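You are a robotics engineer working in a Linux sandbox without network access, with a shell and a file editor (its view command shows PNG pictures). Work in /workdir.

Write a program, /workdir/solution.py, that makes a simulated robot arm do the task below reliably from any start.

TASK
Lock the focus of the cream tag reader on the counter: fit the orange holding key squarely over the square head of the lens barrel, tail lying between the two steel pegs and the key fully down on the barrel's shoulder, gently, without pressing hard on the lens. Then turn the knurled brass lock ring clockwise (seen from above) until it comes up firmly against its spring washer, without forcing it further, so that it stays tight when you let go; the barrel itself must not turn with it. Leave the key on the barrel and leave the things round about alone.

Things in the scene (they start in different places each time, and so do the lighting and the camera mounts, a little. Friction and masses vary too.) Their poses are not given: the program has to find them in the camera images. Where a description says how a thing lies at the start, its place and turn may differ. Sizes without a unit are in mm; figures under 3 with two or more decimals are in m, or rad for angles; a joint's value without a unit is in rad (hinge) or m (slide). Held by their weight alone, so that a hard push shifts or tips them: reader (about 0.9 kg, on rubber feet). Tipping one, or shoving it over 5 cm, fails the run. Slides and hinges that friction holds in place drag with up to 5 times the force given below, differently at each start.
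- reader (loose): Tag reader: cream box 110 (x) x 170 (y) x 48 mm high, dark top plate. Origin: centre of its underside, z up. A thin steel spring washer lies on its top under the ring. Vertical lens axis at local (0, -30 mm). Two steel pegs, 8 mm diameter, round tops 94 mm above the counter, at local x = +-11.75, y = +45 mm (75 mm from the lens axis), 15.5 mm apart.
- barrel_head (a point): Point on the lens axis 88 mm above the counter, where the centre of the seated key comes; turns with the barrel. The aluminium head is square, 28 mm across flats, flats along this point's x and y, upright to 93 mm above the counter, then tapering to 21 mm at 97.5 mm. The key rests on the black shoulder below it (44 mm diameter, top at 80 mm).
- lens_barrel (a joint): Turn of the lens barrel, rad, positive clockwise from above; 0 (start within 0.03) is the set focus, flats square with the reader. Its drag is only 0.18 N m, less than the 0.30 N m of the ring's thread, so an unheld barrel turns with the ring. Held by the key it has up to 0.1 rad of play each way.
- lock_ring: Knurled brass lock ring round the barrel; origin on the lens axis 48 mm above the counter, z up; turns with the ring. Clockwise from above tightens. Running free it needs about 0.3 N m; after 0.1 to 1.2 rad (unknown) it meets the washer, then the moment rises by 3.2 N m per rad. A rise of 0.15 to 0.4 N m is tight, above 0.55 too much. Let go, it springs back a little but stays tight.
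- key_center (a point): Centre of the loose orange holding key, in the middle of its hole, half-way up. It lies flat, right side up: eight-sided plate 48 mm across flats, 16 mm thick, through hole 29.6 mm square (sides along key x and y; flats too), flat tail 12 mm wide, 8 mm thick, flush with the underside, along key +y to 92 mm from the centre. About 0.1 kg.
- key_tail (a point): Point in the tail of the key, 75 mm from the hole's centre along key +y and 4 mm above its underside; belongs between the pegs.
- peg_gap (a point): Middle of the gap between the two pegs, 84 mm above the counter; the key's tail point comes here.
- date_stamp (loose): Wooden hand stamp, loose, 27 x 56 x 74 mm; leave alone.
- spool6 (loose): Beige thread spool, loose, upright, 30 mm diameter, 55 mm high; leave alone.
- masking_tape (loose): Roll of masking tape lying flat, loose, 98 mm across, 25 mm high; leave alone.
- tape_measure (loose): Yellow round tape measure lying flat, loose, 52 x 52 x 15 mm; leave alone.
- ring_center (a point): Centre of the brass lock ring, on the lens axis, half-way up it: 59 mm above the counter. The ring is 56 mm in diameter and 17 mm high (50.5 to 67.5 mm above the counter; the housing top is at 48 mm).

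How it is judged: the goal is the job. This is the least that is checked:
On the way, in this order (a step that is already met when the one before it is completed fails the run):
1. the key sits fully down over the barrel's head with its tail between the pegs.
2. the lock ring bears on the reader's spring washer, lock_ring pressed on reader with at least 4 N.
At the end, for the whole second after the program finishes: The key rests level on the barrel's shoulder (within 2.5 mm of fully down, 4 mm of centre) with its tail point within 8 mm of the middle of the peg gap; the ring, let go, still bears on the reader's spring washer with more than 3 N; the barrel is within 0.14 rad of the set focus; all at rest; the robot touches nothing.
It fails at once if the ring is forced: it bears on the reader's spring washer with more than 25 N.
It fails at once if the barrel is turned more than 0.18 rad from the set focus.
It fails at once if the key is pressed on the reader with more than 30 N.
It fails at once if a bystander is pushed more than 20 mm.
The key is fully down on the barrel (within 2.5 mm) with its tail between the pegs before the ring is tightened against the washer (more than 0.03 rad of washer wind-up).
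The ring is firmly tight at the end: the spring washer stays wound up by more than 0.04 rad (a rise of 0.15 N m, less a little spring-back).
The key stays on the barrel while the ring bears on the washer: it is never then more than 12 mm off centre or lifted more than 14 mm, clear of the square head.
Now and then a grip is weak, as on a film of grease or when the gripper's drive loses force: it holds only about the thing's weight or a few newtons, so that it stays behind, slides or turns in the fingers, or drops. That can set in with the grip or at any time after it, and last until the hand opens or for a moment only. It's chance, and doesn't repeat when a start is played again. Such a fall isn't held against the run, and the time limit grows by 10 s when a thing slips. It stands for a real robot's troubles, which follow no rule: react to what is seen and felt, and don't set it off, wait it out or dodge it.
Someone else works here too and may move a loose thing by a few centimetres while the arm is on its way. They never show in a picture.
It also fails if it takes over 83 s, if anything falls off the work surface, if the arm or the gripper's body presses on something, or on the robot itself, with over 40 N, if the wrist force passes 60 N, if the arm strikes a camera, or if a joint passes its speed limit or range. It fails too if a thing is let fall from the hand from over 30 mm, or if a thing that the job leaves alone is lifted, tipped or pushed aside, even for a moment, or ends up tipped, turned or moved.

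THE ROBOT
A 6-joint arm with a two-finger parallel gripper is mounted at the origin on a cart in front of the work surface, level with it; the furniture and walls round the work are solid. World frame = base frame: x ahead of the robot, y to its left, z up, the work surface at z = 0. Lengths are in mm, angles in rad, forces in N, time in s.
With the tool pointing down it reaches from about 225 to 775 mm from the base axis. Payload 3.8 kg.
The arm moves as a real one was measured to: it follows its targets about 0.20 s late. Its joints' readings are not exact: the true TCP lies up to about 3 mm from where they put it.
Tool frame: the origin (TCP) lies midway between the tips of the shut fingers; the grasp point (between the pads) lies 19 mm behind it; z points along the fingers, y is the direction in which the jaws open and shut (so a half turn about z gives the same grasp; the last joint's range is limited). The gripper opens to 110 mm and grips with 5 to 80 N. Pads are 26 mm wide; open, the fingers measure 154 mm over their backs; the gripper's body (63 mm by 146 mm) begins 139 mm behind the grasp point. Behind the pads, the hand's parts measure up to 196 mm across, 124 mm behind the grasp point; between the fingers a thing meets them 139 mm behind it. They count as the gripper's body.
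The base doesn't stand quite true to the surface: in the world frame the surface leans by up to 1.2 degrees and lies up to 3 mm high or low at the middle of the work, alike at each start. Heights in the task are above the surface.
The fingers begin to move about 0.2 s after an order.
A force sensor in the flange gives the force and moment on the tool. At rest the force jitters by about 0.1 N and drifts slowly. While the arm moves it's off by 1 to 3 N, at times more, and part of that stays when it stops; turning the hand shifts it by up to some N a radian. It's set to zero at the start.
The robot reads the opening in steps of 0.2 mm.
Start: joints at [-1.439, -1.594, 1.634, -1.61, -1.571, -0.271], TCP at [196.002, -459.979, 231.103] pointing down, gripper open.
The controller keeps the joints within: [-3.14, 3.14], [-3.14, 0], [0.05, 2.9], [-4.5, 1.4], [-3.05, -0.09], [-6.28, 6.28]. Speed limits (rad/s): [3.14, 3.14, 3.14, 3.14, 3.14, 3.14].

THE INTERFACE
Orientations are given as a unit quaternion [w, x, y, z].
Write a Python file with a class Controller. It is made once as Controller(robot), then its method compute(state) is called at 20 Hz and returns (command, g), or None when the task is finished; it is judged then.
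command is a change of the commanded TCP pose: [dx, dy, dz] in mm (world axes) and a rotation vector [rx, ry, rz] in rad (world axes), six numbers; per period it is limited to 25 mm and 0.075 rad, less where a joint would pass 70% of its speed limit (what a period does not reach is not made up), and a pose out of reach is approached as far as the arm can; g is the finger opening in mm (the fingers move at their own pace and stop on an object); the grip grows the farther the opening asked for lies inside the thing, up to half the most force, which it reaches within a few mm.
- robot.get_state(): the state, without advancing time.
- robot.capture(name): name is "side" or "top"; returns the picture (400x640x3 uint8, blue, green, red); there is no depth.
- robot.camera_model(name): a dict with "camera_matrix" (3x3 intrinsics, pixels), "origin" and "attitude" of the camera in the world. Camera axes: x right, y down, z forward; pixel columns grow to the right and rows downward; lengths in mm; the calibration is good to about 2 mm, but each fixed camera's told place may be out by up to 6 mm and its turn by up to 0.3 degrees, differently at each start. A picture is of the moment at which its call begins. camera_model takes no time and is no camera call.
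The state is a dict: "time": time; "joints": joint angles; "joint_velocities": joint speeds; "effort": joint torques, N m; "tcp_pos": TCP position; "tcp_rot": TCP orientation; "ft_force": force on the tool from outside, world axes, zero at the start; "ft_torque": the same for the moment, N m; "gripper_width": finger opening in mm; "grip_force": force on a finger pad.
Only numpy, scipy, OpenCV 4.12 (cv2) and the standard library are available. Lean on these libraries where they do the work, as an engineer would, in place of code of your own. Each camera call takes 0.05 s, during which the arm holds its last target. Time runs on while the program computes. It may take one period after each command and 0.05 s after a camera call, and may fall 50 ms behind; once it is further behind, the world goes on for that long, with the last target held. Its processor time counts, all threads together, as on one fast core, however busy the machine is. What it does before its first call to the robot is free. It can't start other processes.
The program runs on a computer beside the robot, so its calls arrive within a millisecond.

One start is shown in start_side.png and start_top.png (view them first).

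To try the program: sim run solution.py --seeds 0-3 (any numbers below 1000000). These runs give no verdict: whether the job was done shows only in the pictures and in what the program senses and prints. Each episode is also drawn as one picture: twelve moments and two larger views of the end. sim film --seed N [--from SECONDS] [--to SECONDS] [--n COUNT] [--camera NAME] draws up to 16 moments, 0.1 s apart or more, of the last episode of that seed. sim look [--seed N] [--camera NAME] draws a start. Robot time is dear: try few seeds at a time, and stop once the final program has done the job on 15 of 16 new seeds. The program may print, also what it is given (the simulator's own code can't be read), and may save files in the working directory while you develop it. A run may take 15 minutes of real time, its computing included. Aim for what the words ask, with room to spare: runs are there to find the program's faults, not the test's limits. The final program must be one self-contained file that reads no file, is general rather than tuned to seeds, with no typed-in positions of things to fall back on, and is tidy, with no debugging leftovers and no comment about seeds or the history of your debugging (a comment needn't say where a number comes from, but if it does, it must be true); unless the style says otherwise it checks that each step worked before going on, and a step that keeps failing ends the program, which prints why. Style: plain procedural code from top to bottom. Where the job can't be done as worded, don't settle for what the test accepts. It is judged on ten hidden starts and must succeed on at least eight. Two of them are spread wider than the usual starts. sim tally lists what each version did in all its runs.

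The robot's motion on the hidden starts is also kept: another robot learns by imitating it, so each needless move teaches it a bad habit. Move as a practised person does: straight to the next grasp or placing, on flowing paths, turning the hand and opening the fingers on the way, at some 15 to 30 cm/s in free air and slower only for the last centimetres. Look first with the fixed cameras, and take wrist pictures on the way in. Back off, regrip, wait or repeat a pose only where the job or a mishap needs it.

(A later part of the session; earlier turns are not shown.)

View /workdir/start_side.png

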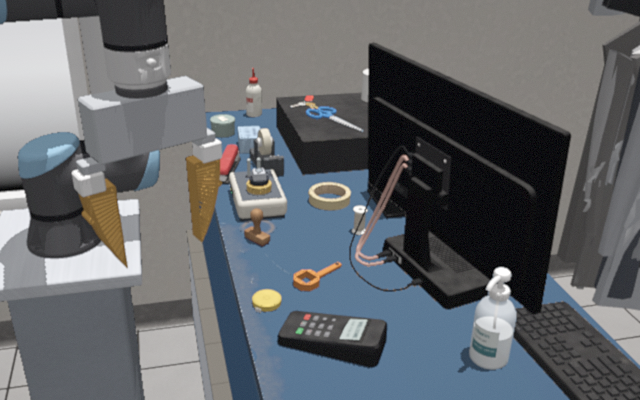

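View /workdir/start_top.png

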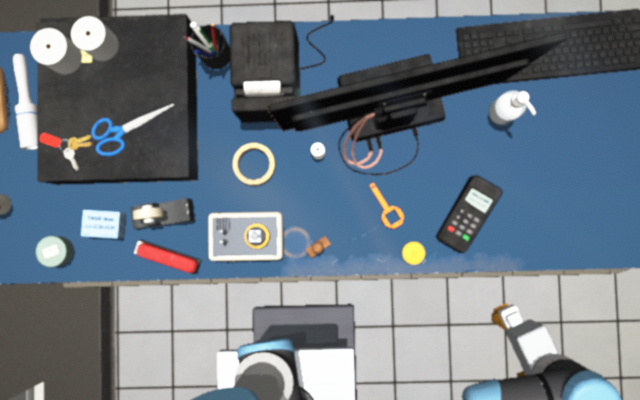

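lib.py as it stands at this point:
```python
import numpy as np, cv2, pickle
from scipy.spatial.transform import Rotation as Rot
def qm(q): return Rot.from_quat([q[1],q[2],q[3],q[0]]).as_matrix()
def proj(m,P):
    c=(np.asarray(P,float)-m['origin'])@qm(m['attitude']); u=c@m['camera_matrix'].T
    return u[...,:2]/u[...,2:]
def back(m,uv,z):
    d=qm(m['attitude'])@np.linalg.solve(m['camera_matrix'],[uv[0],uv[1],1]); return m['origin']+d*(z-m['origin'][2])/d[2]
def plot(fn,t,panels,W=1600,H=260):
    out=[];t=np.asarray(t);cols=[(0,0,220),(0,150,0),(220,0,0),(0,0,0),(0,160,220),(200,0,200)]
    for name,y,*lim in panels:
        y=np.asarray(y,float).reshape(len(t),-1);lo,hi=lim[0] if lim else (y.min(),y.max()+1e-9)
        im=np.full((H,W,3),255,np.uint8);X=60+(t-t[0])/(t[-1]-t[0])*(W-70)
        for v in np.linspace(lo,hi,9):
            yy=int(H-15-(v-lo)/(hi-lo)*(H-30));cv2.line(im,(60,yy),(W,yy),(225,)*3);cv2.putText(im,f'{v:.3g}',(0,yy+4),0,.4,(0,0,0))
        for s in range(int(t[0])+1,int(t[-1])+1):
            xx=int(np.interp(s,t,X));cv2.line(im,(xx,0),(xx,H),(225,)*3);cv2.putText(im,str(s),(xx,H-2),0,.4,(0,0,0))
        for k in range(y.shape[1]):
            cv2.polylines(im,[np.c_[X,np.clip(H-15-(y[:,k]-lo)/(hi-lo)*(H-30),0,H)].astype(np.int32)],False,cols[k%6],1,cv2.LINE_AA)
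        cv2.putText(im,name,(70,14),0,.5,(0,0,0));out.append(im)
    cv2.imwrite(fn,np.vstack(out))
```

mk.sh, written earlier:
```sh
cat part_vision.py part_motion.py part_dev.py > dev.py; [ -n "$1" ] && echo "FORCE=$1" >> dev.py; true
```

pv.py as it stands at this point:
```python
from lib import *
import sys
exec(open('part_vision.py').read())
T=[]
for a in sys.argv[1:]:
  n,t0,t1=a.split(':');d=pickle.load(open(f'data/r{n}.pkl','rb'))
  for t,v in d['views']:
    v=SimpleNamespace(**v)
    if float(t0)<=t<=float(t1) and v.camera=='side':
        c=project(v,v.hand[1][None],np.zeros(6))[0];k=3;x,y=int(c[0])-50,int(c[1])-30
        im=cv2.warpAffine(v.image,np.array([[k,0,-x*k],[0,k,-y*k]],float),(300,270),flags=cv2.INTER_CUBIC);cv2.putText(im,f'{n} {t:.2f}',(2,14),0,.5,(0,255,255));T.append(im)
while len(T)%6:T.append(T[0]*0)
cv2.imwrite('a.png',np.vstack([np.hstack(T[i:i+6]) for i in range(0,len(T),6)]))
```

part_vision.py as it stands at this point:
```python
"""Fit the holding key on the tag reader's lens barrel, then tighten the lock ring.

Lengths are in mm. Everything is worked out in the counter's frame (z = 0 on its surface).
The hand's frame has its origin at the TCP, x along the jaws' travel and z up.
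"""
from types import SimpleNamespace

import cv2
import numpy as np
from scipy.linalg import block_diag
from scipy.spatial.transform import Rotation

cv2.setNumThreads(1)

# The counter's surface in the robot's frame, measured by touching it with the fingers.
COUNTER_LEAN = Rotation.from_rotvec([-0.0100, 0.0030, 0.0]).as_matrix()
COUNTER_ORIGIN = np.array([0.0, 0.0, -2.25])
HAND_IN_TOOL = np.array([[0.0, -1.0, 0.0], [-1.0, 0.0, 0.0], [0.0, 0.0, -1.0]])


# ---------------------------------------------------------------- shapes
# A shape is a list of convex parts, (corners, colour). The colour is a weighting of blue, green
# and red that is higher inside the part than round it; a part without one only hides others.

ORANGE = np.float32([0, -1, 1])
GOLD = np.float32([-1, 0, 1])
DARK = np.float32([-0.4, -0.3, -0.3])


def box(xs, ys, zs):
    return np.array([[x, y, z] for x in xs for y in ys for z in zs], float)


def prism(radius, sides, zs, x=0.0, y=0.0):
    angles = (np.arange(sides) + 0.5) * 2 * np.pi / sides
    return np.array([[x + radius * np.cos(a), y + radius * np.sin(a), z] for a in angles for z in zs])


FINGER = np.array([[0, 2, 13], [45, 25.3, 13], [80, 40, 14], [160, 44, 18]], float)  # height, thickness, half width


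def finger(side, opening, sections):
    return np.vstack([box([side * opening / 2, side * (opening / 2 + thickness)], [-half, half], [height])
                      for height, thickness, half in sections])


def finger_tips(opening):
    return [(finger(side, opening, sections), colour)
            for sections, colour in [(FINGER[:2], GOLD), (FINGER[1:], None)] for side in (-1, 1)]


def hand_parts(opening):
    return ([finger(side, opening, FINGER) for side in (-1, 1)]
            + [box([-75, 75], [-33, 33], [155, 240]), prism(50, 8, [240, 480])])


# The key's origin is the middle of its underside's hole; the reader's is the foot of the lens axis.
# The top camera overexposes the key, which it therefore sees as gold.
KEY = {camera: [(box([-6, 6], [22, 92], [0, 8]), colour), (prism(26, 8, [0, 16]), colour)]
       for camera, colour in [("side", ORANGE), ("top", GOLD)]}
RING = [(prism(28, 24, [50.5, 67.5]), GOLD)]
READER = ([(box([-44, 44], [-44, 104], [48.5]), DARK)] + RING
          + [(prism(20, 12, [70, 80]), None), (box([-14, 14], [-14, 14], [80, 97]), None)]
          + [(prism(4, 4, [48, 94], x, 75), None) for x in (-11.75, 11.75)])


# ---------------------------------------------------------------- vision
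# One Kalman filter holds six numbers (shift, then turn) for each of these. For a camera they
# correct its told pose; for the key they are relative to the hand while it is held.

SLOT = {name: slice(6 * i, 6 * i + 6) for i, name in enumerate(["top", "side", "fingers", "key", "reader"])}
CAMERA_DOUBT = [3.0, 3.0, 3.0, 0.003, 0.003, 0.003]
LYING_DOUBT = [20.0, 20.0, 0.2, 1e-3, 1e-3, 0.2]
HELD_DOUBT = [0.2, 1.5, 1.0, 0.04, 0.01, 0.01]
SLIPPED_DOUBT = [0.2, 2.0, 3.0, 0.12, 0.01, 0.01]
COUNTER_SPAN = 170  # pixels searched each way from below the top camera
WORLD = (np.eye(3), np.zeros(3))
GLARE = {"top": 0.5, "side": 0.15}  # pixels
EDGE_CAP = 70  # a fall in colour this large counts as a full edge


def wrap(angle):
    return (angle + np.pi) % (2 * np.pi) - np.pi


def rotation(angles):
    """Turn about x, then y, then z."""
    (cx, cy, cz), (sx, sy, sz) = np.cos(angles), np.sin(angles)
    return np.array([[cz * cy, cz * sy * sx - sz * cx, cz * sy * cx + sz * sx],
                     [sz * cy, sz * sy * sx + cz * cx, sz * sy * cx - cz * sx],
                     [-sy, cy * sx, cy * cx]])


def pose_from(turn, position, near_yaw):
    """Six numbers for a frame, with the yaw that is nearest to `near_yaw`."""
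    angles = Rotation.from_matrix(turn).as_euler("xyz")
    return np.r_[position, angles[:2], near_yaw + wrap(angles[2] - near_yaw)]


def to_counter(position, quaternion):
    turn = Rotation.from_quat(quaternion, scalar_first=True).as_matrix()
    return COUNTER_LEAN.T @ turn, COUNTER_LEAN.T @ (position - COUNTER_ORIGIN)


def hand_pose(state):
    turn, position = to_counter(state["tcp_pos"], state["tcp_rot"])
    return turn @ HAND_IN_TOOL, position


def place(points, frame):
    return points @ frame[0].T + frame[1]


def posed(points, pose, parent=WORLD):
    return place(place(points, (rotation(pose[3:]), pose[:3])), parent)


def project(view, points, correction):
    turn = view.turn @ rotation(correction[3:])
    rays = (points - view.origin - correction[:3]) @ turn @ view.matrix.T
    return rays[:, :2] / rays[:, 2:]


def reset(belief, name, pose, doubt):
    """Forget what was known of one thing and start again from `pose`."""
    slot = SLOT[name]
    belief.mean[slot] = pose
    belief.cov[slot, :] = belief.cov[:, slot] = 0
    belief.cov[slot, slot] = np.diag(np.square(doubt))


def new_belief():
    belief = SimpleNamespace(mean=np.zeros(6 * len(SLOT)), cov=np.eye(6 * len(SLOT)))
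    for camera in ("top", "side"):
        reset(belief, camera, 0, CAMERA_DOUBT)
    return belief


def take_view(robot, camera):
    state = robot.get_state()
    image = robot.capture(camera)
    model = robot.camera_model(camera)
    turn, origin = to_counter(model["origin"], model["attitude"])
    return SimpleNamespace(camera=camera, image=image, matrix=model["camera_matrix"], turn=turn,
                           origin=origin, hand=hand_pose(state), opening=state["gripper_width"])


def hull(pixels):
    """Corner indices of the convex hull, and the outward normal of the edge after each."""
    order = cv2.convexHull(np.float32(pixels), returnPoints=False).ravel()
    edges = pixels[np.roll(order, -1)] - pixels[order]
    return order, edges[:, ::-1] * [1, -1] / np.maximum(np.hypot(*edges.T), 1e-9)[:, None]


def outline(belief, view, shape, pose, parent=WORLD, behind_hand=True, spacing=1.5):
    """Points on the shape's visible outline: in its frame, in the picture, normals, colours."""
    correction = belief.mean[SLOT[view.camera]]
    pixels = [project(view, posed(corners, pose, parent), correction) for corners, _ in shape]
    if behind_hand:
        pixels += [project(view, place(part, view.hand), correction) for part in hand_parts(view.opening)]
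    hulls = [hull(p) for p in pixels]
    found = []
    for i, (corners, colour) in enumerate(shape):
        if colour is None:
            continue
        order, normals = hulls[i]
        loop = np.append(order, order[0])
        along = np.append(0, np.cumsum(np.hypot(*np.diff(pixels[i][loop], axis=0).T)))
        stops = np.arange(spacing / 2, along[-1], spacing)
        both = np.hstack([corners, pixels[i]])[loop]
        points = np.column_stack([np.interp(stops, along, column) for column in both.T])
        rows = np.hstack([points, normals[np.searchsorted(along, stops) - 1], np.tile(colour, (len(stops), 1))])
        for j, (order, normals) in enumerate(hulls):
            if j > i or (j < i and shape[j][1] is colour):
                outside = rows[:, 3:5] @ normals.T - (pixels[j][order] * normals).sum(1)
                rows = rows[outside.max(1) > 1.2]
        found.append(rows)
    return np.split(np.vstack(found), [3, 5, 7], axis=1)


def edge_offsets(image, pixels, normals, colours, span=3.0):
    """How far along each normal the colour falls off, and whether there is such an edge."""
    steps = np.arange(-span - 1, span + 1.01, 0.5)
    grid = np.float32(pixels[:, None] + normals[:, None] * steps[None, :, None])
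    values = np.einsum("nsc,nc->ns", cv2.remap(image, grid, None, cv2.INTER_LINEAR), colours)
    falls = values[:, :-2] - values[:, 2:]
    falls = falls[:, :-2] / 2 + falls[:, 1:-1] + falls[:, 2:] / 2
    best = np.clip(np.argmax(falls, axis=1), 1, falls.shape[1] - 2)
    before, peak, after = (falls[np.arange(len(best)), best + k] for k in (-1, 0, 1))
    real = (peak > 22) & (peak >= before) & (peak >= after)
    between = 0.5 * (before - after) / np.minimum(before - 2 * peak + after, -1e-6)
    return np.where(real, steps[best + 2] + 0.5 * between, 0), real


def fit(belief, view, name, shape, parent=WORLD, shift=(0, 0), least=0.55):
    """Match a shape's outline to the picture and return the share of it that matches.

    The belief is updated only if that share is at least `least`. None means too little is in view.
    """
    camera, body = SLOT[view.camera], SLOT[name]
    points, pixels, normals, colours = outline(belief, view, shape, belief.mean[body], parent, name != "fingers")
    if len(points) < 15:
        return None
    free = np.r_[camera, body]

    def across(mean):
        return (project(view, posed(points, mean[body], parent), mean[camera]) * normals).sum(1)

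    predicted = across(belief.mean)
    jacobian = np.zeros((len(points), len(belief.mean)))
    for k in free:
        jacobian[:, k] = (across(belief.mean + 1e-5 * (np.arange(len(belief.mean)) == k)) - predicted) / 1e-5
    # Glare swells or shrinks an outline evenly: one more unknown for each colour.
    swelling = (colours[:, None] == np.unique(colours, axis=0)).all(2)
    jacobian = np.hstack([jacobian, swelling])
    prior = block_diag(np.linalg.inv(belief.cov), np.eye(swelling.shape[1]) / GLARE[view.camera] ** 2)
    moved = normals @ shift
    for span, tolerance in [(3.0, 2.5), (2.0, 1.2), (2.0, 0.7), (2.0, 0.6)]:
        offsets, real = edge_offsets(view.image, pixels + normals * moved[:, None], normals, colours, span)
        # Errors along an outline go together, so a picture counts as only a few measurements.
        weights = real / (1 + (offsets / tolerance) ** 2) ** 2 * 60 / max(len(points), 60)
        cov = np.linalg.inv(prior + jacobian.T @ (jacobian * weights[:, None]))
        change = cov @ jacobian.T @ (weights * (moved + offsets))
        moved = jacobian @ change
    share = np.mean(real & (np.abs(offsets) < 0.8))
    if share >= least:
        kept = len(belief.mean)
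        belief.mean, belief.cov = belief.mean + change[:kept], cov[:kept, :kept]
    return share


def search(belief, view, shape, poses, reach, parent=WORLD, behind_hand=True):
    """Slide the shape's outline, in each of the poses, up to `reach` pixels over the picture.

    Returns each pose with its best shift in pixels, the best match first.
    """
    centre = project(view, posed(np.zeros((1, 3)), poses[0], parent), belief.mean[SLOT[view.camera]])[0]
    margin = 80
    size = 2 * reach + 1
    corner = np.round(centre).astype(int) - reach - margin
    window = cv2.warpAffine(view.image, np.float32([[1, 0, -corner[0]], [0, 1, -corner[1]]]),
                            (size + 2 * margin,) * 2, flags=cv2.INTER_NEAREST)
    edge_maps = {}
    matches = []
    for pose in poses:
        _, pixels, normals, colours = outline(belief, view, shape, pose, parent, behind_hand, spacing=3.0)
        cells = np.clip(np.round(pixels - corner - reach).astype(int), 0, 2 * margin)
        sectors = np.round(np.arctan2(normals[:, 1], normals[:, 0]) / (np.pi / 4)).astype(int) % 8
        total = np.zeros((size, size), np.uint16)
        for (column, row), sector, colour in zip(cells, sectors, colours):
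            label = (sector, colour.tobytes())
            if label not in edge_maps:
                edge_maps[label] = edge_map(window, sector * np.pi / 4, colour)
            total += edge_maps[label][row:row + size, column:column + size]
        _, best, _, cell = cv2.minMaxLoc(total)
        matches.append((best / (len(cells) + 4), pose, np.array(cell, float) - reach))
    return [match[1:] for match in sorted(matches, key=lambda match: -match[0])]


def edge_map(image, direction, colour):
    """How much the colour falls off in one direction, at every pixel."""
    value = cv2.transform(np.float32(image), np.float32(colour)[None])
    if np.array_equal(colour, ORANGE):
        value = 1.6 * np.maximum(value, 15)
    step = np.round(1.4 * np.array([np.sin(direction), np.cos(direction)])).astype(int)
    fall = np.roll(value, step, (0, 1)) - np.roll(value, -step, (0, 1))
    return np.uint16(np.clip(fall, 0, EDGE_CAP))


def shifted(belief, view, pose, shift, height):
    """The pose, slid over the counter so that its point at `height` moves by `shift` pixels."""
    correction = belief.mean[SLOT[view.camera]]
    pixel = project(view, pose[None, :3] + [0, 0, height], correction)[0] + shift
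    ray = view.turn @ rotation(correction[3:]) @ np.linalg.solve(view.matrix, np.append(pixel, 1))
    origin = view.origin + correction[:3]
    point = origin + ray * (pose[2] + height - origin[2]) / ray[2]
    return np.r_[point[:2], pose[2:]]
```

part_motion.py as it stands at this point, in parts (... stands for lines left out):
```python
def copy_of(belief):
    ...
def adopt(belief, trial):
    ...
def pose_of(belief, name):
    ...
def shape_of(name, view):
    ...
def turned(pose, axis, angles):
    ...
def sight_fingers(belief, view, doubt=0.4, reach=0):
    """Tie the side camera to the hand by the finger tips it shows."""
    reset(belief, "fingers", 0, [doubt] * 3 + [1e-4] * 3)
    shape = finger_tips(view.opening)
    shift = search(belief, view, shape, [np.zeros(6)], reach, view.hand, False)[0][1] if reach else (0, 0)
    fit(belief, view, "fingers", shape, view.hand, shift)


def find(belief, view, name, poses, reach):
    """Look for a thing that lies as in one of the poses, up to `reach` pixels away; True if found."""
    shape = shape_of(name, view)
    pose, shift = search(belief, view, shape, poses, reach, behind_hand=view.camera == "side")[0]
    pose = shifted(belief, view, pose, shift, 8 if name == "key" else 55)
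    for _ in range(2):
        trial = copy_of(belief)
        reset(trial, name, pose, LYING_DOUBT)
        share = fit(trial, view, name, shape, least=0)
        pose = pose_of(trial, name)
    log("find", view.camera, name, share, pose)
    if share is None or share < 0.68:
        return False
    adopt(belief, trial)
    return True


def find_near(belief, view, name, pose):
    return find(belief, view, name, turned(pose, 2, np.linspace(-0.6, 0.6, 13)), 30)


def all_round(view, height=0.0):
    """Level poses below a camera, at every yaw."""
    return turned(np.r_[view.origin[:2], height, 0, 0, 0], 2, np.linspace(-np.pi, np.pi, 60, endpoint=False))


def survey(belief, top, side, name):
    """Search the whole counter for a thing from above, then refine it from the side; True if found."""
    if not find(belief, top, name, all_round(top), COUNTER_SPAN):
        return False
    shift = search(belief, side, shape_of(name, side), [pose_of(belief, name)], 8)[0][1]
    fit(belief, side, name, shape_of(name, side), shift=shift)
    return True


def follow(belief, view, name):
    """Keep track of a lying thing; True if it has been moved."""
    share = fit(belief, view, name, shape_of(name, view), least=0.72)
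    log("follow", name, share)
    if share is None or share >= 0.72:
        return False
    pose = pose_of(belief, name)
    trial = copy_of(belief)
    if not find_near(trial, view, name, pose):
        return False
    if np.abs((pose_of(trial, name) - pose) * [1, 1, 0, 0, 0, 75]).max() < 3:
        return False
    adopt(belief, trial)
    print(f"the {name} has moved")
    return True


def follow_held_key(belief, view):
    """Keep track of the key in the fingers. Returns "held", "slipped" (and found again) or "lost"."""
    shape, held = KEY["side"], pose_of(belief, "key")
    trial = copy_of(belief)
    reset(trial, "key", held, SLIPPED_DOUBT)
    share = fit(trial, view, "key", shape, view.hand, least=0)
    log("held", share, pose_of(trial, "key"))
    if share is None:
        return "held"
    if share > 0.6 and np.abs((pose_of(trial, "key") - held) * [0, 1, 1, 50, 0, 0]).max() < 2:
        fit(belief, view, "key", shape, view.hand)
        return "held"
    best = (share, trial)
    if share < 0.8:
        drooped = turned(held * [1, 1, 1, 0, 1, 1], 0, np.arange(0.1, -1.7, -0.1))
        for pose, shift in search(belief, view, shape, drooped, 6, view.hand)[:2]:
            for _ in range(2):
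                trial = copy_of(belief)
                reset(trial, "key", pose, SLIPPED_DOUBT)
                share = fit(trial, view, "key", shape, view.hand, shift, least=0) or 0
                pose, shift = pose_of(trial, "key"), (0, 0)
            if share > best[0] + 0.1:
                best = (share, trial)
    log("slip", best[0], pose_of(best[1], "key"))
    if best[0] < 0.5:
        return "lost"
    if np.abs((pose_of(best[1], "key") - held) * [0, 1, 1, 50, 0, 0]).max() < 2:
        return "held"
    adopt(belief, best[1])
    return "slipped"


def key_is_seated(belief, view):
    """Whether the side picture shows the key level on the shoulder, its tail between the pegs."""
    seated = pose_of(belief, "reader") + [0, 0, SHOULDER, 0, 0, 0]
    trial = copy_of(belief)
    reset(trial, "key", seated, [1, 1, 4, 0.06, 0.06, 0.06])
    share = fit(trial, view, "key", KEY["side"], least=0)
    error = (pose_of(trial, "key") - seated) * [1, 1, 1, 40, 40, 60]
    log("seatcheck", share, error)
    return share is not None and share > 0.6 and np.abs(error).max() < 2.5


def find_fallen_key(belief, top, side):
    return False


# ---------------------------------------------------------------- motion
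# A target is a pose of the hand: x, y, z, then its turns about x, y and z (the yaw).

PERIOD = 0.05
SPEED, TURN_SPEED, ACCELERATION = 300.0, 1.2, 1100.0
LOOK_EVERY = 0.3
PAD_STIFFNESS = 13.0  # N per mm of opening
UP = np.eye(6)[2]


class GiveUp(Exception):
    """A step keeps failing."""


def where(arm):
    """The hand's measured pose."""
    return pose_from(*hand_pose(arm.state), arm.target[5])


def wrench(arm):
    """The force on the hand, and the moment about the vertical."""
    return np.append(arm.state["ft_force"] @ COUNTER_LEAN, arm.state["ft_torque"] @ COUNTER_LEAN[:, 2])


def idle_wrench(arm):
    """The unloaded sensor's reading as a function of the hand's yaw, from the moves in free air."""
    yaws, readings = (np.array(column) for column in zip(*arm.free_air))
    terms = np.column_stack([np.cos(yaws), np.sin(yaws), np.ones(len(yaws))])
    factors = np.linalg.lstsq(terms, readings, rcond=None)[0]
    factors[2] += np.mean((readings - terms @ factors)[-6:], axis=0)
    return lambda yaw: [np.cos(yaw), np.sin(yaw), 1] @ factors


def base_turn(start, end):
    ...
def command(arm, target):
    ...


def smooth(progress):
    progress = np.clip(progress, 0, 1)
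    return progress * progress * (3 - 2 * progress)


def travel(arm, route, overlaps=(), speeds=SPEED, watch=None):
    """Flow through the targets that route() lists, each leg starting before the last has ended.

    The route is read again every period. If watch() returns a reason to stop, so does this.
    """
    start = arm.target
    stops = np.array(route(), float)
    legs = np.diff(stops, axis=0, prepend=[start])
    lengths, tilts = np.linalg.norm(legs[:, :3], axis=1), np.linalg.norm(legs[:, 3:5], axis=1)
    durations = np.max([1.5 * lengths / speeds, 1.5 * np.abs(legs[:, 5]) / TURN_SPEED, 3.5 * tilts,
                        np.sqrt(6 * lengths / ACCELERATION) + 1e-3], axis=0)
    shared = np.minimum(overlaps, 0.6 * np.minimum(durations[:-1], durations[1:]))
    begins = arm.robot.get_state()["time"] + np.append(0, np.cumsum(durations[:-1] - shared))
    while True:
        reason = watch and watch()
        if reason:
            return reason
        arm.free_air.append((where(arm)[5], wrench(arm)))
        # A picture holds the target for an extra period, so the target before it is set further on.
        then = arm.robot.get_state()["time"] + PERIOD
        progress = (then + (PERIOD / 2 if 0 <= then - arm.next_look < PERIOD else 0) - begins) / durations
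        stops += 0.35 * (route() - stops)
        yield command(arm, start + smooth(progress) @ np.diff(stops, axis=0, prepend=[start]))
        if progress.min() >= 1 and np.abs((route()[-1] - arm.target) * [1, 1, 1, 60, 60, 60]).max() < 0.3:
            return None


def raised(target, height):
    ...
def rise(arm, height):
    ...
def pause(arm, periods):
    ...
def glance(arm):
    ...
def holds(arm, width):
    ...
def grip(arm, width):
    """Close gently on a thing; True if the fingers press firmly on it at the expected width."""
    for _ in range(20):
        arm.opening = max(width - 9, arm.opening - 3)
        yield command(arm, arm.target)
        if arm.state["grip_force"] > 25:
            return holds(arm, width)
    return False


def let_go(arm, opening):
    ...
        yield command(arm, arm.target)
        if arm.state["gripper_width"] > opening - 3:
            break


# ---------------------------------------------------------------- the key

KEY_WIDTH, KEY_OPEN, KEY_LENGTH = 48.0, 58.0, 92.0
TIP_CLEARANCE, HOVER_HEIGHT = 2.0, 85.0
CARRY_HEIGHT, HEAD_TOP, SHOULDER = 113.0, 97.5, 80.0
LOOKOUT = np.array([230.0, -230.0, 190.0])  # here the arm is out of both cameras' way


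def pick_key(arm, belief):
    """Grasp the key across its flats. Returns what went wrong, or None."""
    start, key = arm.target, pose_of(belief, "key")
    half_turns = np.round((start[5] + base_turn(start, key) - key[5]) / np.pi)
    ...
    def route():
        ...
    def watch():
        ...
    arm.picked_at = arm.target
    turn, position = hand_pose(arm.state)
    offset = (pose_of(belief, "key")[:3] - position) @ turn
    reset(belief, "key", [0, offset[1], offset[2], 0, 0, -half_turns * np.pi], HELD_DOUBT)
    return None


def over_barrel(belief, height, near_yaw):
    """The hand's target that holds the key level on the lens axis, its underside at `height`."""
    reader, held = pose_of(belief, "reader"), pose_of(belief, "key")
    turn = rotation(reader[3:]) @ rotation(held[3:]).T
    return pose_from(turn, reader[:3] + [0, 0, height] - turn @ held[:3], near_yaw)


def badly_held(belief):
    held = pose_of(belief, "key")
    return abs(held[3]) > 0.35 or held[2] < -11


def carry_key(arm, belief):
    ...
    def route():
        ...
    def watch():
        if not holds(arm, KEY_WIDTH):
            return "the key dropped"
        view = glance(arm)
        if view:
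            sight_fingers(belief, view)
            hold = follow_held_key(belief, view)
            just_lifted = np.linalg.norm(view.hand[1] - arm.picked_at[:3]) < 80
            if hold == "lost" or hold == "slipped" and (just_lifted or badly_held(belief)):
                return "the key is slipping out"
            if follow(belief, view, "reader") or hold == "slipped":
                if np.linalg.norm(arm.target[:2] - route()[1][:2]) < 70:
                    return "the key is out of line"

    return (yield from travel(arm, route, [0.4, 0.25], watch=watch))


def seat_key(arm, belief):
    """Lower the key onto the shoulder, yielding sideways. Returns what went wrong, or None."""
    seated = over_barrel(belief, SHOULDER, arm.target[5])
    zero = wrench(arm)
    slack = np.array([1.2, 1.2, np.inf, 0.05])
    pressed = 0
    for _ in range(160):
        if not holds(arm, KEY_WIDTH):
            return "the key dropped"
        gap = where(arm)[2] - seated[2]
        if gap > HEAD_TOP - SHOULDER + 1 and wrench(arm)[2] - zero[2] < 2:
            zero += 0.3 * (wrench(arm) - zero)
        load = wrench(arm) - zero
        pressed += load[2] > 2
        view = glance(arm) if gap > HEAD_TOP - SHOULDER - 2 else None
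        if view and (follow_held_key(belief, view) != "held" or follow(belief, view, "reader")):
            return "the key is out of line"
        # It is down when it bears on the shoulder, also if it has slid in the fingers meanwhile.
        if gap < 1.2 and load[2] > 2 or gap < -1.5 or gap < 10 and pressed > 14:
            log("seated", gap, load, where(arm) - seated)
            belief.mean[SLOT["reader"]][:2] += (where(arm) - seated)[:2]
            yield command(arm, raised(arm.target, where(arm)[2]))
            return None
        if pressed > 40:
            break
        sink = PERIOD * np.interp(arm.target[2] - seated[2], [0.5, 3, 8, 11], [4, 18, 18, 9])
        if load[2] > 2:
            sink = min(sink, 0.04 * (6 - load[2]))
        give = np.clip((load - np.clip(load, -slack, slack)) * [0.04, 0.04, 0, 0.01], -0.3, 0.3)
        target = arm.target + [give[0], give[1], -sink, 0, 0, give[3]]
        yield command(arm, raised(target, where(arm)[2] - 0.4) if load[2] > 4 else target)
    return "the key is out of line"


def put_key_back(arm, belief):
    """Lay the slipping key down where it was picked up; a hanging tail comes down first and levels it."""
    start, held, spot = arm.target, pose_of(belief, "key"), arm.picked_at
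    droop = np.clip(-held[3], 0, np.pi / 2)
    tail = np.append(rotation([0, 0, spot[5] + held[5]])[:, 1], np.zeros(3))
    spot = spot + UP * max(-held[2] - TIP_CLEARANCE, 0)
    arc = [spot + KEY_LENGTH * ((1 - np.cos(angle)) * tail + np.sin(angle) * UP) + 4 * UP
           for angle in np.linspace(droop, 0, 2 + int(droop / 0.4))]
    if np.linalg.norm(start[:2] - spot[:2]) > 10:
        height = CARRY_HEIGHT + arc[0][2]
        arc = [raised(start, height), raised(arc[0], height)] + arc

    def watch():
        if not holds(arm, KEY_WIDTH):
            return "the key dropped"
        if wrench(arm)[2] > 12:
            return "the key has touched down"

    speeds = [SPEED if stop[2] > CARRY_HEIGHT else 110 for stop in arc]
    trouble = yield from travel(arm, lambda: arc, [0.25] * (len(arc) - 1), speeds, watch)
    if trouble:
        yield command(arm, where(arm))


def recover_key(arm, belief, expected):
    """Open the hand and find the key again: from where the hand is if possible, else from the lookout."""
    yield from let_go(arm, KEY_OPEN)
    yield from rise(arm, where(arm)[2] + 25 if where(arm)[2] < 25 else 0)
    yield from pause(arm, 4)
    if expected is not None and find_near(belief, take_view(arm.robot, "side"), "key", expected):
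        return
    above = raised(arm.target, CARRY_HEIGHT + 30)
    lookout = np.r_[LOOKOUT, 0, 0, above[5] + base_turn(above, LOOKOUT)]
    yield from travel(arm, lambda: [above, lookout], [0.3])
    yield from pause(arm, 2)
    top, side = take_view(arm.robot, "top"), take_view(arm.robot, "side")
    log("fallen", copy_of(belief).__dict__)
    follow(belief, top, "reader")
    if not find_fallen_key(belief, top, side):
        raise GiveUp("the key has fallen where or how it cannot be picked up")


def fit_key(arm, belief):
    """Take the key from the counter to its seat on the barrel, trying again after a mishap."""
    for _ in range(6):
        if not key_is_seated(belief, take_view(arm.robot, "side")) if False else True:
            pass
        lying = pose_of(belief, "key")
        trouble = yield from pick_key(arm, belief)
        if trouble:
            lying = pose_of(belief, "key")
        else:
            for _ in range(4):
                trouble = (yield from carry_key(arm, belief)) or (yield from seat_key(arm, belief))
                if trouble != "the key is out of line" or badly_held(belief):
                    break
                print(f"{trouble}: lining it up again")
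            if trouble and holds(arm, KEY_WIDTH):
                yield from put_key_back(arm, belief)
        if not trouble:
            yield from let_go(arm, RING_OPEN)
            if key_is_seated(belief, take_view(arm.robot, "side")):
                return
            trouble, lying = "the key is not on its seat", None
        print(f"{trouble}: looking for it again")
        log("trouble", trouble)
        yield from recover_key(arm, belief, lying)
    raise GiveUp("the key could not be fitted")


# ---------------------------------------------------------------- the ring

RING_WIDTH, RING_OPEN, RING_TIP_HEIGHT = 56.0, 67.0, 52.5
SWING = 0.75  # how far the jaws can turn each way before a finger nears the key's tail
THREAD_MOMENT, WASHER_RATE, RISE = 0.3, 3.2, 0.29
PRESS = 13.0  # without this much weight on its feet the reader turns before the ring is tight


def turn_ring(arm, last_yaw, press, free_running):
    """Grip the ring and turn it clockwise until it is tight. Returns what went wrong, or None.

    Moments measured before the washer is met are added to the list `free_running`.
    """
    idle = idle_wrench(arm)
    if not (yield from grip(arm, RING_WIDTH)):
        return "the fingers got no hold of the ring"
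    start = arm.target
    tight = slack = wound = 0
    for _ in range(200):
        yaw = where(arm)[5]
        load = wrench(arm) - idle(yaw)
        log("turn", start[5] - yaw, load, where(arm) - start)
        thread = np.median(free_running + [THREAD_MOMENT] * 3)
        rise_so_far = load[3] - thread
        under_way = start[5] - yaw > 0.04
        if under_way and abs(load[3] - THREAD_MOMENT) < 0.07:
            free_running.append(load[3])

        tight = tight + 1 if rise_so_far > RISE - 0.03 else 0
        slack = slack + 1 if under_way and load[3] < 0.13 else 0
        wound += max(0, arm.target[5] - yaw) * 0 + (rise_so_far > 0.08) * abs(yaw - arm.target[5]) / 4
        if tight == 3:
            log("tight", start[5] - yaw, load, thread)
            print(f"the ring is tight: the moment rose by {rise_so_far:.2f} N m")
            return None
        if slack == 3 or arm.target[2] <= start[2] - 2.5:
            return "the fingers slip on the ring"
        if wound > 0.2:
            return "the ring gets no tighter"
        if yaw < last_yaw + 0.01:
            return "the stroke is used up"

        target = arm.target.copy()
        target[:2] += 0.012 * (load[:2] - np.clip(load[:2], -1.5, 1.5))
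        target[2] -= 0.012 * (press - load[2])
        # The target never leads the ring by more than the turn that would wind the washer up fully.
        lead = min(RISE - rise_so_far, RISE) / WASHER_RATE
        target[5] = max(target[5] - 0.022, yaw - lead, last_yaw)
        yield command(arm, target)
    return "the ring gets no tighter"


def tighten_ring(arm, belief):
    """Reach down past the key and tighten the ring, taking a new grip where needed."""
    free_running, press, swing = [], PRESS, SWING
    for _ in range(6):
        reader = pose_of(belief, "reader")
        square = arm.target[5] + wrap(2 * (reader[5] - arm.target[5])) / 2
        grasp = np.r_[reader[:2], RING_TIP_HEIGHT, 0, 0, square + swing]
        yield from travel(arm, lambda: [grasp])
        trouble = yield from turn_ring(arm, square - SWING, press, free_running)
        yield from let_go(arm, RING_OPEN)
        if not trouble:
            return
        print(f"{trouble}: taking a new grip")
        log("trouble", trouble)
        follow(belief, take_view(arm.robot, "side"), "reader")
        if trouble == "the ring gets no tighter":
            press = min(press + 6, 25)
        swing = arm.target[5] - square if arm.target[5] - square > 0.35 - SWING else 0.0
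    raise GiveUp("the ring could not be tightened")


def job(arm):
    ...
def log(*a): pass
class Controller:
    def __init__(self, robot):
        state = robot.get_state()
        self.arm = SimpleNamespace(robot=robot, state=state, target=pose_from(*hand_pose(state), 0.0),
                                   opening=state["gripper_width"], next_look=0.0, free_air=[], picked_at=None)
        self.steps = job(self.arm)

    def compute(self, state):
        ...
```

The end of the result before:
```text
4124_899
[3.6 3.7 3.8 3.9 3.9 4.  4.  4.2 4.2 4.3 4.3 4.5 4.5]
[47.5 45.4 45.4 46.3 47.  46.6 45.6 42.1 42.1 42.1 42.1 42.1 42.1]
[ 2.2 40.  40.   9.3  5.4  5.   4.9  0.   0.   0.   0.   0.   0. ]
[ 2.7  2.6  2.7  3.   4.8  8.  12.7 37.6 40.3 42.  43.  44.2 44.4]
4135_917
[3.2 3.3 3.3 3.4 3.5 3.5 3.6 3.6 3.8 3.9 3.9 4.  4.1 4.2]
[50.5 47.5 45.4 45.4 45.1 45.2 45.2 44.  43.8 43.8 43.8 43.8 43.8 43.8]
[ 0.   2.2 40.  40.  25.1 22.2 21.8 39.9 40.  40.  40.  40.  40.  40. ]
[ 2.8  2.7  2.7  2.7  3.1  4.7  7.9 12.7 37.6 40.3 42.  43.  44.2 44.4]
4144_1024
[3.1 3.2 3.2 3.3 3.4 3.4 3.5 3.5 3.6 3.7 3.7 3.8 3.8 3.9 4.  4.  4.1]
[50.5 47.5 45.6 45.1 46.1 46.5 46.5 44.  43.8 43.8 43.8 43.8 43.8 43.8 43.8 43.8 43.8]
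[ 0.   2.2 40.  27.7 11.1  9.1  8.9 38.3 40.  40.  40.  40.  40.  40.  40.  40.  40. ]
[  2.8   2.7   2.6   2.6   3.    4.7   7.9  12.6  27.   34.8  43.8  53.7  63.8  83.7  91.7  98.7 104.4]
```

```bash
cd /workdir; python3 - <<'E'
s=open('part_vision.py').read()
a=s.index("def rotation(angles)");b=s.index("def to_counter")
s=s[:a]+'''def rotation(angles):
    """Turn about y, then x, then z."""
    (cx, cy, cz), (sx, sy, sz) = np.cos(angles), np.sin(angles)
    return np.array([[cz * cy - sz * sx * sy, -sz * cx, cz * sy + sz * sx * cy],
                     [sz * cy + cz * sx * sy, cz * cx, sz * sy - cz * sx * cy],
                     [-cx * sy, sx, cx * cy]])


def pose_from(turn, position, near_yaw):
    """Six numbers for a frame, with the yaw that is nearest to `near_yaw`."""
    about_y, about_x, yaw = Rotation.from_matrix(turn).as_euler("yxz")
    return np.r_[position, about_x, about_y, near_yaw + wrap(yaw - near_yaw)]


'''+s[b:]
s=s.replace("shift=(0, 0), least=0.55):","shift=(0, 0), least=0.55):").replace("if len(points) < 15:",'if len(points) < (40 if name == "reader" else 15):')
s=s.replace("COUNTER_SPAN =","FALLEN_DOUBT = [20.0, 20.0, 30.0, 0.2, 0.2, 0.2]\nCOUNTER_SPAN =")
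open('part_vision.py','w').write(s)

s=open('part_motion.py').read()
def rep(a,b,new):
    global s
    i=s.index(a);j=s.index(b,i+1);s=s[:i]+new+s[j:]
s=s.replace('''def find(belief, view, name, poses, reach):''','''def find(belief, view, name, poses, reach, least=0.68):''').replace("share < 0.68:","share < least:")
s=s.replace('''def find_near(belief, view, name, pose):
    return find(belief, view, name, turned(pose, 2, np.linspace(-0.6, 0.6, 13)), 30)''','''def find_near(belief, view, name, pose, least=0.75):
    return find(belief, view, name, turned(pose, 2, np.linspace(-0.6, 0.6, 13)), 30, least)''')
s=s.replace("find_near(trial, view, name, pose):","find_near(trial, view, name, pose, max(0.68, share + 0.15)):")
rep("def all_round","def survey",'''def all_round(view, height=0.0, roll=0.0):
    """Poses below a camera, at every yaw."""
    return turned(np.r_[view.origin[:2], height, 0, roll, 0], 2, np.linspace(-np.pi, np.pi, 60, endpoint=False))


''')
rep("def follow_held_key","def key_is_seated",'''def follow_held_key(belief, view):
    """Keep track of the key in the fingers. Returns "held", "slipped" (and found again) or "lost"."""
    shape, held = KEY["side"], pose_of(belief, "key")

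    def refit(pose, shift=(0, 0)):
        trial = copy_of(belief)
        reset(trial, "key", pose, SLIPPED_DOUBT)
        return fit(trial, view, "key", shape, view.hand, shift, least=0), trial

    share, trial = refit(held)
    log("held", share, pose_of(trial, "key"))
    if share is None:
        return "held"
    if share < 0.75:
        pivots = [rotation([angle, 0, 0]) for angle in np.arange(-1.6, 1.61, 0.1)]
        drooped = [pose_from(pivot @ rotation(held[3:]), pivot @ held[:3], held[5]) for pivot in pivots]
        for pose, shift in search(belief, view, shape, drooped, 5, view.hand)[:2]:
            other_share, other = refit(pose_of(refit(pose, shift)[1], "key"))
            if other_share is not None and other_share > share + 0.15:
                share, trial = other_share, other
        log("slip", share, pose_of(trial, "key"))
    if share < 0.3:
        return "lost"
    if share > 0.6 and np.abs((pose_of(trial, "key") - held) * [0, 1, 1, 50, 0, 0]).max() > 2:
        adopt(belief, trial)
        return "slipped"
    fit(belief, view, "key", shape, view.hand, least=0.7)
    return "held"


''')
s=s.replace('''"""Whether the side picture shows the key level on the shoulder, its tail between the pegs."""''','''"""False if the side picture shows that the key is not level on the shoulder with its tail between the pegs."""''')
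s=s.replace("return share is not None and share > 0.6 and np.abs(error).max() < 2.5","return share is None or share > 0.6 and np.abs(error).max() < 2.5")
rep("def find_fallen_key","# ------",'''def find_fallen_key(belief, top, side):
    """Find the key at any height and tilt; True if it is found right side up and not too steep."""
    guesses = []
    for rolls in ([0, -0.4, 0.4, np.pi, np.pi - 0.4, np.pi + 0.4], [np.pi / 2, -np.pi / 2]):
        pose, shift = search(belief, top, KEY["top"], all_round(top, 45, rolls[0]), COUNTER_SPAN, WORLD, False)[0]
        pose = shifted(belief, top, pose, shift, 0)
        for roll in rolls:
            tilted = turned(np.r_[pose[:4], roll, pose[5]], 0, np.linspace(-0.75, 0.75, 11))
            guesses.append(search(belief, side, KEY["side"], tilted, 26)[0])
    results = []
    for pose, shift in guesses:
        for _ in range(3):
            trial = copy_of(belief)
            reset(trial, "key", pose, FALLEN_DOUBT)
            shares = [fit(trial, top, "key", KEY["top"], least=0),
                      fit(trial, side, "key", KEY["side"], shift=shift, least=0)]
            pose, shift = pose_of(trial, "key"), (0, 0)
        results.append((np.mean([share or 0 for share in shares]), pose, trial))
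        log("guess", shares, pose)
    share, pose, trial = max(results, key=lambda result: result[0])
    upright = rotation(pose[3:])[2, 2]
    if share < 0.65 or upright < np.cos(0.6):
        return False
    adopt(belief, trial)
    if pose[2] < 4 and upright > np.cos(0.12):
        reset(belief, "key", pose * [1, 1, 0, 0, 0, 1], LYING_DOUBT)
        for view in (top, side):
            fit(belief, view, "key", KEY[view.camera])
    return True


''')
rep("KEY_WIDTH, KEY_OPEN","def over_barrel",'''# Where the key is gripped: how far along it from the hole, and its width and thickness there.
BY_HEAD = SimpleNamespace(along=0.0, width=48.0, thickness=16.0)
BY_TAIL = SimpleNamespace(along=42.0, width=12.0, thickness=8.0)
KEY_ENDS = (-24.0, 92.0)
JAW_CLEARANCE, TIP_CLEARANCE = 10.0, 2.0
CARRY_HEIGHT, HEAD_TOP, SHOULDER = 113.0, 97.5, 80.0
LOOKOUT = np.array([230.0, -230.0, 190.0])  # here the arm is out of both cameras' way


def overlap_with_reader(belief, grasp):
    """How deep the open fingers would reach into the reader's housing or barrel at this grasp."""
    heights = np.arange(0, 81, 5.0)
    sections = np.column_stack([heights] + [np.interp(heights, FINGER[:, 0], FINGER[:, k]) for k in (1, 2)])
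    fingers = np.vstack([finger(side, grasp.width + JAW_CLEARANCE, sections) for side in (-1, 1)])
    points = posed(fingers + [0, grasp.along, TIP_CLEARANCE], pose_of(belief, "key"))
    reader = pose_of(belief, "reader")
    x, y, z = ((points - reader[:3]) @ rotation(reader[3:])).T
    housing = np.min([55 - np.abs(x), 85 - np.abs(y - 30), 44 - z], axis=0)
    ring = np.minimum(28 - np.hypot(x, y), 67.5 - z)
    barrel = np.minimum(22 - np.hypot(x, y), HEAD_TOP - z)
    return max(housing.max(), ring.max(), barrel.max(), 0)


def choose_grasp(belief):
    """The head, unless the reader is in the fingers' way there and less so at the tail."""
    return BY_TAIL if overlap_with_reader(belief, BY_HEAD) > overlap_with_reader(belief, BY_TAIL) + 1 else BY_HEAD


def pick_key(arm, belief):
    """Grasp the key across its flats. Returns what went wrong, or None."""
    start, key = arm.target, pose_of(belief, "key")
    half_turns = np.round((start[5] + base_turn(start, key) - key[5]) / np.pi)
    yaw = key[5] + half_turns * np.pi
    grasp = choose_grasp(belief)

    def over_key(height):
        key = pose_of(belief, "key")
        turn = rotation(key[3:]) @ rotation([0, 0, half_turns * np.pi])
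        return pose_from(turn, posed(np.array([0, grasp.along, height]), key), yaw)

    already_over = np.abs((over_key(0) - start) * [1, 1, 0, 60, 60, 60]).max() < 10
    clear = min(start[2] - key[2], CARRY_HEIGHT) if already_over else max(CARRY_HEIGHT - key[2], 50)

    def route():
        return [raised(start, over_key(clear)[2]), over_key(clear), over_key(20), over_key(TIP_CLEARANCE)]

    def watch():
        nonlocal grasp
        view = glance(arm) if arm.target[2] > over_key(21)[2] else None
        if view:
            if np.linalg.norm(view.hand[1] - pose_of(belief, "key")[:3]) < 220:
                sight_fingers(belief, view)
            if follow(belief, view, "key") | follow(belief, view, "reader"):
                if arm.target[2] < over_key(clear - 5)[2]:
                    return "something moved under the hand"
                grasp = choose_grasp(belief)
        arm.opening = grasp.width + JAW_CLEARANCE
        if wrench(arm)[2] > 12:
            return "a finger struck something"

    trouble = yield from travel(arm, route, [0.3, 0.4, 0.25], [SPEED, SPEED, SPEED, 60], watch)
    if trouble:
        return trouble
    arm.grasp, arm.picked_at = grasp, arm.target
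    if not (yield from grip(arm, grasp.width)):
        return "the fingers got no hold of the key"
    turn, position = hand_pose(arm.state)
    offset = (pose_of(belief, "key")[:3] - position) @ turn
    reset(belief, "key", [0, offset[1], offset[2], 0, 0, -half_turns * np.pi], HELD_DOUBT)
    return None


''')
rep("def badly_held","def seat_key",'''def slid_out(arm, belief):
    """How far the gripped part of the key has sunk in the fingers."""
    return -posed(np.array([0, arm.grasp.along, TIP_CLEARANCE]), pose_of(belief, "key"))[2]


def badly_held(arm, belief):
    return abs(pose_of(belief, "key")[3]) > 0.35 or slid_out(arm, belief) > arm.grasp.thickness / 2


def carry_key(arm, belief):
    """Bring the key to just above the barrel's head. Returns what went wrong, or None."""
    start = arm.target
    yaw = over_barrel(belief, CARRY_HEIGHT, start[5])[5]

    def route():
        above, near = (over_barrel(belief, height, yaw) for height in (CARRY_HEIGHT, HEAD_TOP + 4))
        return [raised(start, above[2]), above, near]

    def watch():
        if not holds(arm, arm.grasp.width):
            return "the key dropped"
        just_lifted = np.linalg.norm(where(arm)[:3] - arm.picked_at[:3]) < 60
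        if just_lifted and arm.state["grip_force"] < FIRM_GRIP:
            return "the grip is weak"
        view = glance(arm)
        if view:
            sight_fingers(belief, view)
            hold = follow_held_key(belief, view)
            if hold == "lost" or hold == "slipped" and (just_lifted or badly_held(arm, belief)):
                return "the key is slipping out"
            if follow(belief, view, "reader") or hold == "slipped":
                if np.linalg.norm(arm.target[:2] - route()[1][:2]) < 70:
                    return OUT_OF_LINE

    return (yield from travel(arm, route, [0.4, 0.25], watch=watch))


''')
s=s.replace("holds(arm, KEY_WIDTH)","holds(arm, arm.grasp.width)").replace('"the key is out of line"','OUT_OF_LINE').replace("LOOKOUT = np","OUT_OF_LINE = \"the key is out of line with the barrel\"\nLOOKOUT = np")
rep("def put_key_back","# ------",'''def put_key_back(arm, belief):
    """Bring the slipping key down where it was picked up; a hanging end lands first and levels it."""
    start, spot = where(arm), arm.picked_at
    if np.linalg.norm(start[:3] - spot[:3]) > 15:
        follow_held_key(belief, take_view(arm.robot, "side"))
        held = pose_of(belief, "key")
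        hanging = KEY_ENDS[int(held[3] < 0)] - arm.grasp.along
        outward = np.append(rotation(spot[3:] + held[3:] * [0, 0, 1])[:, 1], np.zeros(3))
        spot = spot + UP * (6 + max(slid_out(arm, belief), 0))
        route = [spot + hanging * (1 - np.cos(angle)) * outward + abs(hanging * np.sin(angle)) * UP
                 for angle in np.linspace(held[3], 0, 1 + int(abs(held[3]) / 0.25))[::-1 if abs(held[3]) < 0 else 1]]
        if np.linalg.norm(start[:2] - route[0][:2]) > 15:
            height = CARRY_HEIGHT + route[0][2] - spot[2]
            route = [raised(arm.target, height), raised(route[0], height)] + route

        def watch():
            return not holds(arm, arm.grasp.width) or wrench(arm)[2] > 12

        speeds = [SPEED if stop[2] >= CARRY_HEIGHT else 150 for stop in route]
        if not (yield from travel(arm, lambda: route, [0.25] * (len(route) - 1), speeds, watch)):
            return
    yield command(arm, where(arm))


def find_key_again(arm, belief, lying):
    """Open the hand and look for the key, first where it last lay. True if it turns out to be seated."""
    yield from let_go(arm, max(arm.opening, arm.grasp.width + JAW_CLEARANCE))
    if lying is not None:
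        yield from rise(arm, lying[2] + 35)
        yield from pause(arm, 3)
        if find_near(belief, take_view(arm.robot, "side"), "key", lying, 0.8):
            return False
    above = raised(arm.target, CARRY_HEIGHT + 30)
    lookout = np.r_[LOOKOUT, 0, 0, above[5] + base_turn(above, LOOKOUT)]
    yield from travel(arm, lambda: [above, lookout], [0.3])
    top, side = take_view(arm.robot, "top"), take_view(arm.robot, "side")
    log("fallen", copy_of(belief).__dict__)
    follow(belief, top, "reader")
    if key_is_seated(belief, side):
        return True
    if not find_fallen_key(belief, top, side):
        raise GiveUp("the key is out of sight, or has landed on edge or upside down")
    return False


def fit_key(arm, belief):
    """Take the key from the counter to its seat on the barrel, trying again after a mishap."""
    for _ in range(6):
        lying = pose_of(belief, "key")
        trouble = yield from pick_key(arm, belief)
        if trouble:
            lying = pose_of(belief, "key")
        else:
            lying[:2] = arm.picked_at[:2] - arm.grasp.along * rotation(lying[3:])[:2, 1]
            for _ in range(4):
                trouble = (yield from carry_key(arm, belief)) or (yield from seat_key(arm, belief))
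                if trouble != OUT_OF_LINE or badly_held(arm, belief):
                    break
                print(f"{trouble}: lining it up again")
            if trouble and holds(arm, arm.grasp.width):
                yield from put_key_back(arm, belief)
        if not trouble:
            yield from let_go(arm, RING_OPEN)
            if key_is_seated(belief, take_view(arm.robot, "side")):
                return
            trouble, lying = "the key is not on its seat", None
        print(f"{trouble}: looking for the key again")
        log("trouble", trouble)
        if (yield from find_key_again(arm, belief, lying)):
            return
    raise GiveUp("the key could not be fitted")


''')
s=s.replace("[::-1 if abs(held[3]) < 0 else 1]","").replace("np.linspace(held[3], 0, 1 + int(abs(held[3]) / 0.25))]","np.linspace(0, held[3], 1 + int(abs(held[3]) / 0.25))[::-1]]")
s=s.replace("picked_at=None)","grasp=BY_HEAD,\n                                   picked_at=None)")
s=s.replace('arm.state["grip_force"] > 25','arm.state["grip_force"] > FIRM_GRIP').replace("UP = np.eye","FIRM_GRIP = 26.0\nUP = np.eye")
s=s.replace("stops += 0.35 * (route() - stops)","stops += np.clip(0.4 * (route() - stops), -5, 5)")
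rep("    tight = slack = wound = 0","def tighten_ring",'''    free_until, peak, tight, slack = start[5], 0.0, 0, 0
    for _ in range(200):
        yaw = where(arm)[5]
        load = wrench(arm) - idle(yaw)
        moment, peak = load[3], max(peak, load[3])
        log("turn", start[5] - yaw, load, where(arm) - start)
        under_way = start[5] - yaw > 0.04
        if under_way and abs(moment - THREAD_MOMENT) < 0.07:
            free_running.append(moment)
        wind_up = moment - np.median(free_running + [THREAD_MOMENT] * 3)
        if wind_up < 0.08:
            free_until = yaw

        slipping = arm.state["grip_force"] < FIRM_GRIP or under_way and moment < max(0.13, peak - 0.12)
        slack = slack + 1 if slipping else 0
        tight = tight + 1 if wind_up > RISE - 0.03 else 0
        if tight == 3:
            log("tight", start[5] - yaw, load, wind_up, free_until - yaw)
            print(f"the ring is tight: its moment rose by {wind_up:.2f} N m")
            return None
        if slack == 3 or arm.target[2] < start[2] - 2.5:
            return "the fingers slip on the ring"
        if free_until - yaw > 0.2:
            break
        if yaw < last_yaw + 0.01:
            return "the stroke is used up"

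        target = arm.target.copy()
        target[:2] += 0.012 * (load[:2] - np.clip(load[:2], -1.5, 1.5))
        target[2] -= 0 if slipping else 0.012 * (press - load[2])
        # The target never leads the ring by more than the turn that would wind the washer up fully.
        lead = 0 if slipping else min(RISE - wind_up, RISE) / WASHER_RATE
        target[5] = max(target[5] - 0.022, yaw - lead, last_yaw)
        yield command(arm, target)
    return NO_TIGHTER


''')
s=s.replace('"the ring gets no tighter"','NO_TIGHTER').replace("SWING = 0.75","SWING = 0.73").replace("PRESS = 13.0",'NO_TIGHTER = "the ring gets no tighter"\nPRESS = 13.0')
s=s.replace('''        yield from travel(arm, lambda: [grasp])
''','''        centred = np.r_[grasp[:2], arm.target[2], 0, 0, arm.target[5]]
        arm.opening = RING_OPEN
        yield from travel(arm, lambda: [centred, grasp], [0.15])
''')
s=s.replace("speeds=SPEED, watch","speeds=SPEED, watch").replace("1.5 * lengths / speeds","1.5 * lengths / np.array(speeds)")
open('part_motion.py','w').write(s)
E
sh mk.sh; cat > tk.py <<'E'
from lib import *
import glob,time
exec(open('part_vision.py').read()+open('part_motion.py').read())
np.set_printoptions(suppress=True,precision=2,linewidth=200)
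a=np.array([.3,.5,.7]);print(pose_from(rotation(a),[0,0,0],0))
def log(*a): print('  ',a[0],np.array(a[1],float) if a[0]=='guess' else a[1],*a[2:])
for f in sorted(glob.glob('fallen/*')):
    d=pickle.load(open(f,'rb'));F=[m for m in d['msg'] if m[1]=='fallen']
    if not F: continue
    top,side=[SimpleNamespace(**v) for t,v in d['views'] if t==F[0][0]][:2];b=SimpleNamespace(**F[0][2])
    print(f);t=time.process_time();r=find_fallen_key(b,top,side);print(r,pose_of(b,'key'),time.process_time()-t,[overlap_with_reader(b,g) for g in(BY_HEAD,BY_TAIL)])
E
python3 tk.py
```

```text
[0.  0.  0.  0.3 0.5 0.7]
fallen/r3914_1243.pkl
   guess [1.   0.81] [ 448.36 -164.07    1.74    0.08   -0.14    2.65]
   guess [1.   0.79] [ 447.95 -163.85    1.7     0.08   -0.19    2.65]
   guess [1.  0.7] [ 451.04 -165.07    5.44    0.03    0.27    2.63]
   guess [1.   0.96] [ 450.25 -164.24   16.31   -0.01    3.05    2.64]
   guess [1.   0.94] [ 450.27 -164.21   16.3    -0.01    3.05    2.63]
   guess [1.   0.74] [ 449.07 -163.7    17.64   -0.02    3.24    2.64]
   guess [0.36 0.16] [ 412.32 -216.42   37.8    -0.31    1.48   -0.66]
   guess [0.56 0.22] [ 423.96 -224.52   35.84   -0.28   -1.64   -0.52]
False [-0.02 -0.08 -2.48 -0.01 -0.    0.  ] 0.9049600800000002 [0, 0]
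fallen/r3943_904.pkl
   guess [1.   0.98] [ 449.34 -108.67   -0.14   -0.      0.06   -0.66]
   guess [1.   0.66] [ 450.84 -110.15    3.27   -0.04   -0.22   -0.64]
   guess [1.   0.95] [ 449.27 -108.67   -0.09   -0.      0.06   -0.66]
   guess [1.   0.84] [ 450.49 -108.33   14.4    -0.1     3.19   -0.65]
   guess [1.   0.81] [ 449.66 -107.85   13.12   -0.07    3.     -0.66]
   guess [1.   0.88] [ 450.98 -108.64   14.79   -0.09    3.26   -0.65]
   guess [0.32 0.17] [495.06 -59.56 -11.53   0.38   1.64   2.21]
   guess [0.25 0.28] [489.54 -56.54  -0.91   0.33  -1.82   2.33]
True [ 449.7  -108.98   -0.01   -0.      0.     -0.65] 0.5425653619999999 [0, 0]
fallen/r3958_1012.pkl
   guess [1.   0.91] [ 492.23 -192.2     0.7     0.11   -0.02   -0.65]
   guess [1.   0.62] [ 493.07 -193.81    5.42    0.04   -0.29   -0.64]
   guess [1.   0.49] [ 490.43 -191.14    3.36    0.08    0.24   -0.67]
   guess [0.99 0.63] [ 491.96 -193.23   16.91   -0.01    3.23   -0.65]
   guess [1.   0.63] [ 490.61 -191.9    19.66   -0.04    2.98   -0.66]
   guess [1.   0.17] [ 492.24 -193.69   18.75    0.03    3.3    -0.64]
   guess [0.41 0.2 ] [ 538.72 -142.01   39.04   -0.08    1.69    2.65]
   guess [0.12 0.37] [ 517.54 -183.99   28.89    0.29   -1.62    2.33]
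True [ 491.44 -192.93    0.      0.      0.     -0.66] 0.5242088539999998 [0, 0]
fallen/r4009_1047.pkl
   guess [0.63 0.08] [ 467.01 -125.09   41.66    0.03   -0.07   -0.63]
   guess [0.64 0.2 ] [ 467.37 -126.01   57.11   -0.05   -0.25   -0.62]
   guess [0.57 0.24] [ 464.86 -124.49   59.32   -0.08    0.29   -0.64]
   guess [0.62 0.12] [ 468.5  -121.38   66.49   -0.27    3.09   -0.65]
   guess [0.5  0.22] [ 464.62 -122.86   82.09   -0.66    2.67   -0.67]
   guess [0.57 0.07] [ 470.6  -123.35   40.66   -0.34    3.41   -0.64]
   guess [0.6  0.61] [ 458.81 -115.79   73.53   -0.21    1.59   -0.74]
   guess [0.96 0.14] [ 470.28 -125.63   66.5    -0.29   -1.57   -0.65]
False [ 0.01  0.25 -2.54  0.   -0.    0.  ] 0.5442906880000002 [0, 0]
fallen/r4109_1020.pkl
   guess [0.46 0.11] [ 569.93 -109.52  -21.48    0.95   -0.07   -1.23]
   guess [0.61 0.09] [ 570.01 -116.45  -17.23    0.09   -0.19   -1.14]
   guess [0.59 0.08] [ 568.38 -115.79   -8.75   -0.08    0.07   -1.15]
   guess [0.57 0.18] [ 564.05 -116.42   26.79    0.49    3.06   -1.12]
   guess [0.59 0.09] [ 568.24 -115.9    -5.01    0.17    3.07   -1.14]
   guess [0.56 0.22] [ 567.08 -116.85   27.09   -0.2     3.5    -1.16]
   guess [0.93 0.39] [ 565.77 -111.94   25.37   -0.68    1.57   -1.17]
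   guess [0.64 0.37] [ 573.22 -125.67   23.37   -0.29   -1.52   -1.07]
False [-0.01  0.5  -2.22  0.   -0.    0.  ] 0.9486444970000001 [0, 0]
fallen/r4189_953.pkl
   guess [1.   0.81] [402.35 -91.74   1.65   0.07  -0.02   3.06]
   guess [1.   0.48] [401.07 -91.58   4.33   0.1   -0.21   3.06]
   guess [1.   0.39] [405.05 -91.72   7.65   0.07   0.35   3.03]
   guess [1.   0.84] [402.35 -90.85  16.06  -0.     3.18   3.05]
   guess [1.   0.67] [403.52 -90.72  17.56   0.03   3.03   3.04]
   guess [1.   0.52] [400.73 -90.77  19.17  -0.03   3.41   3.06]
   guess [0.4  0.33] [ 390.2  -159.47   40.55   -0.95    1.55   -0.28]
   guess [0.37 0.3 ] [ 397.02 -155.92   41.91   -0.86   -1.95   -0.24]
False [-0.01  0.93 -2.07  0.    0.   -0.  ] 0.9408242629999997 [0, 0]
```

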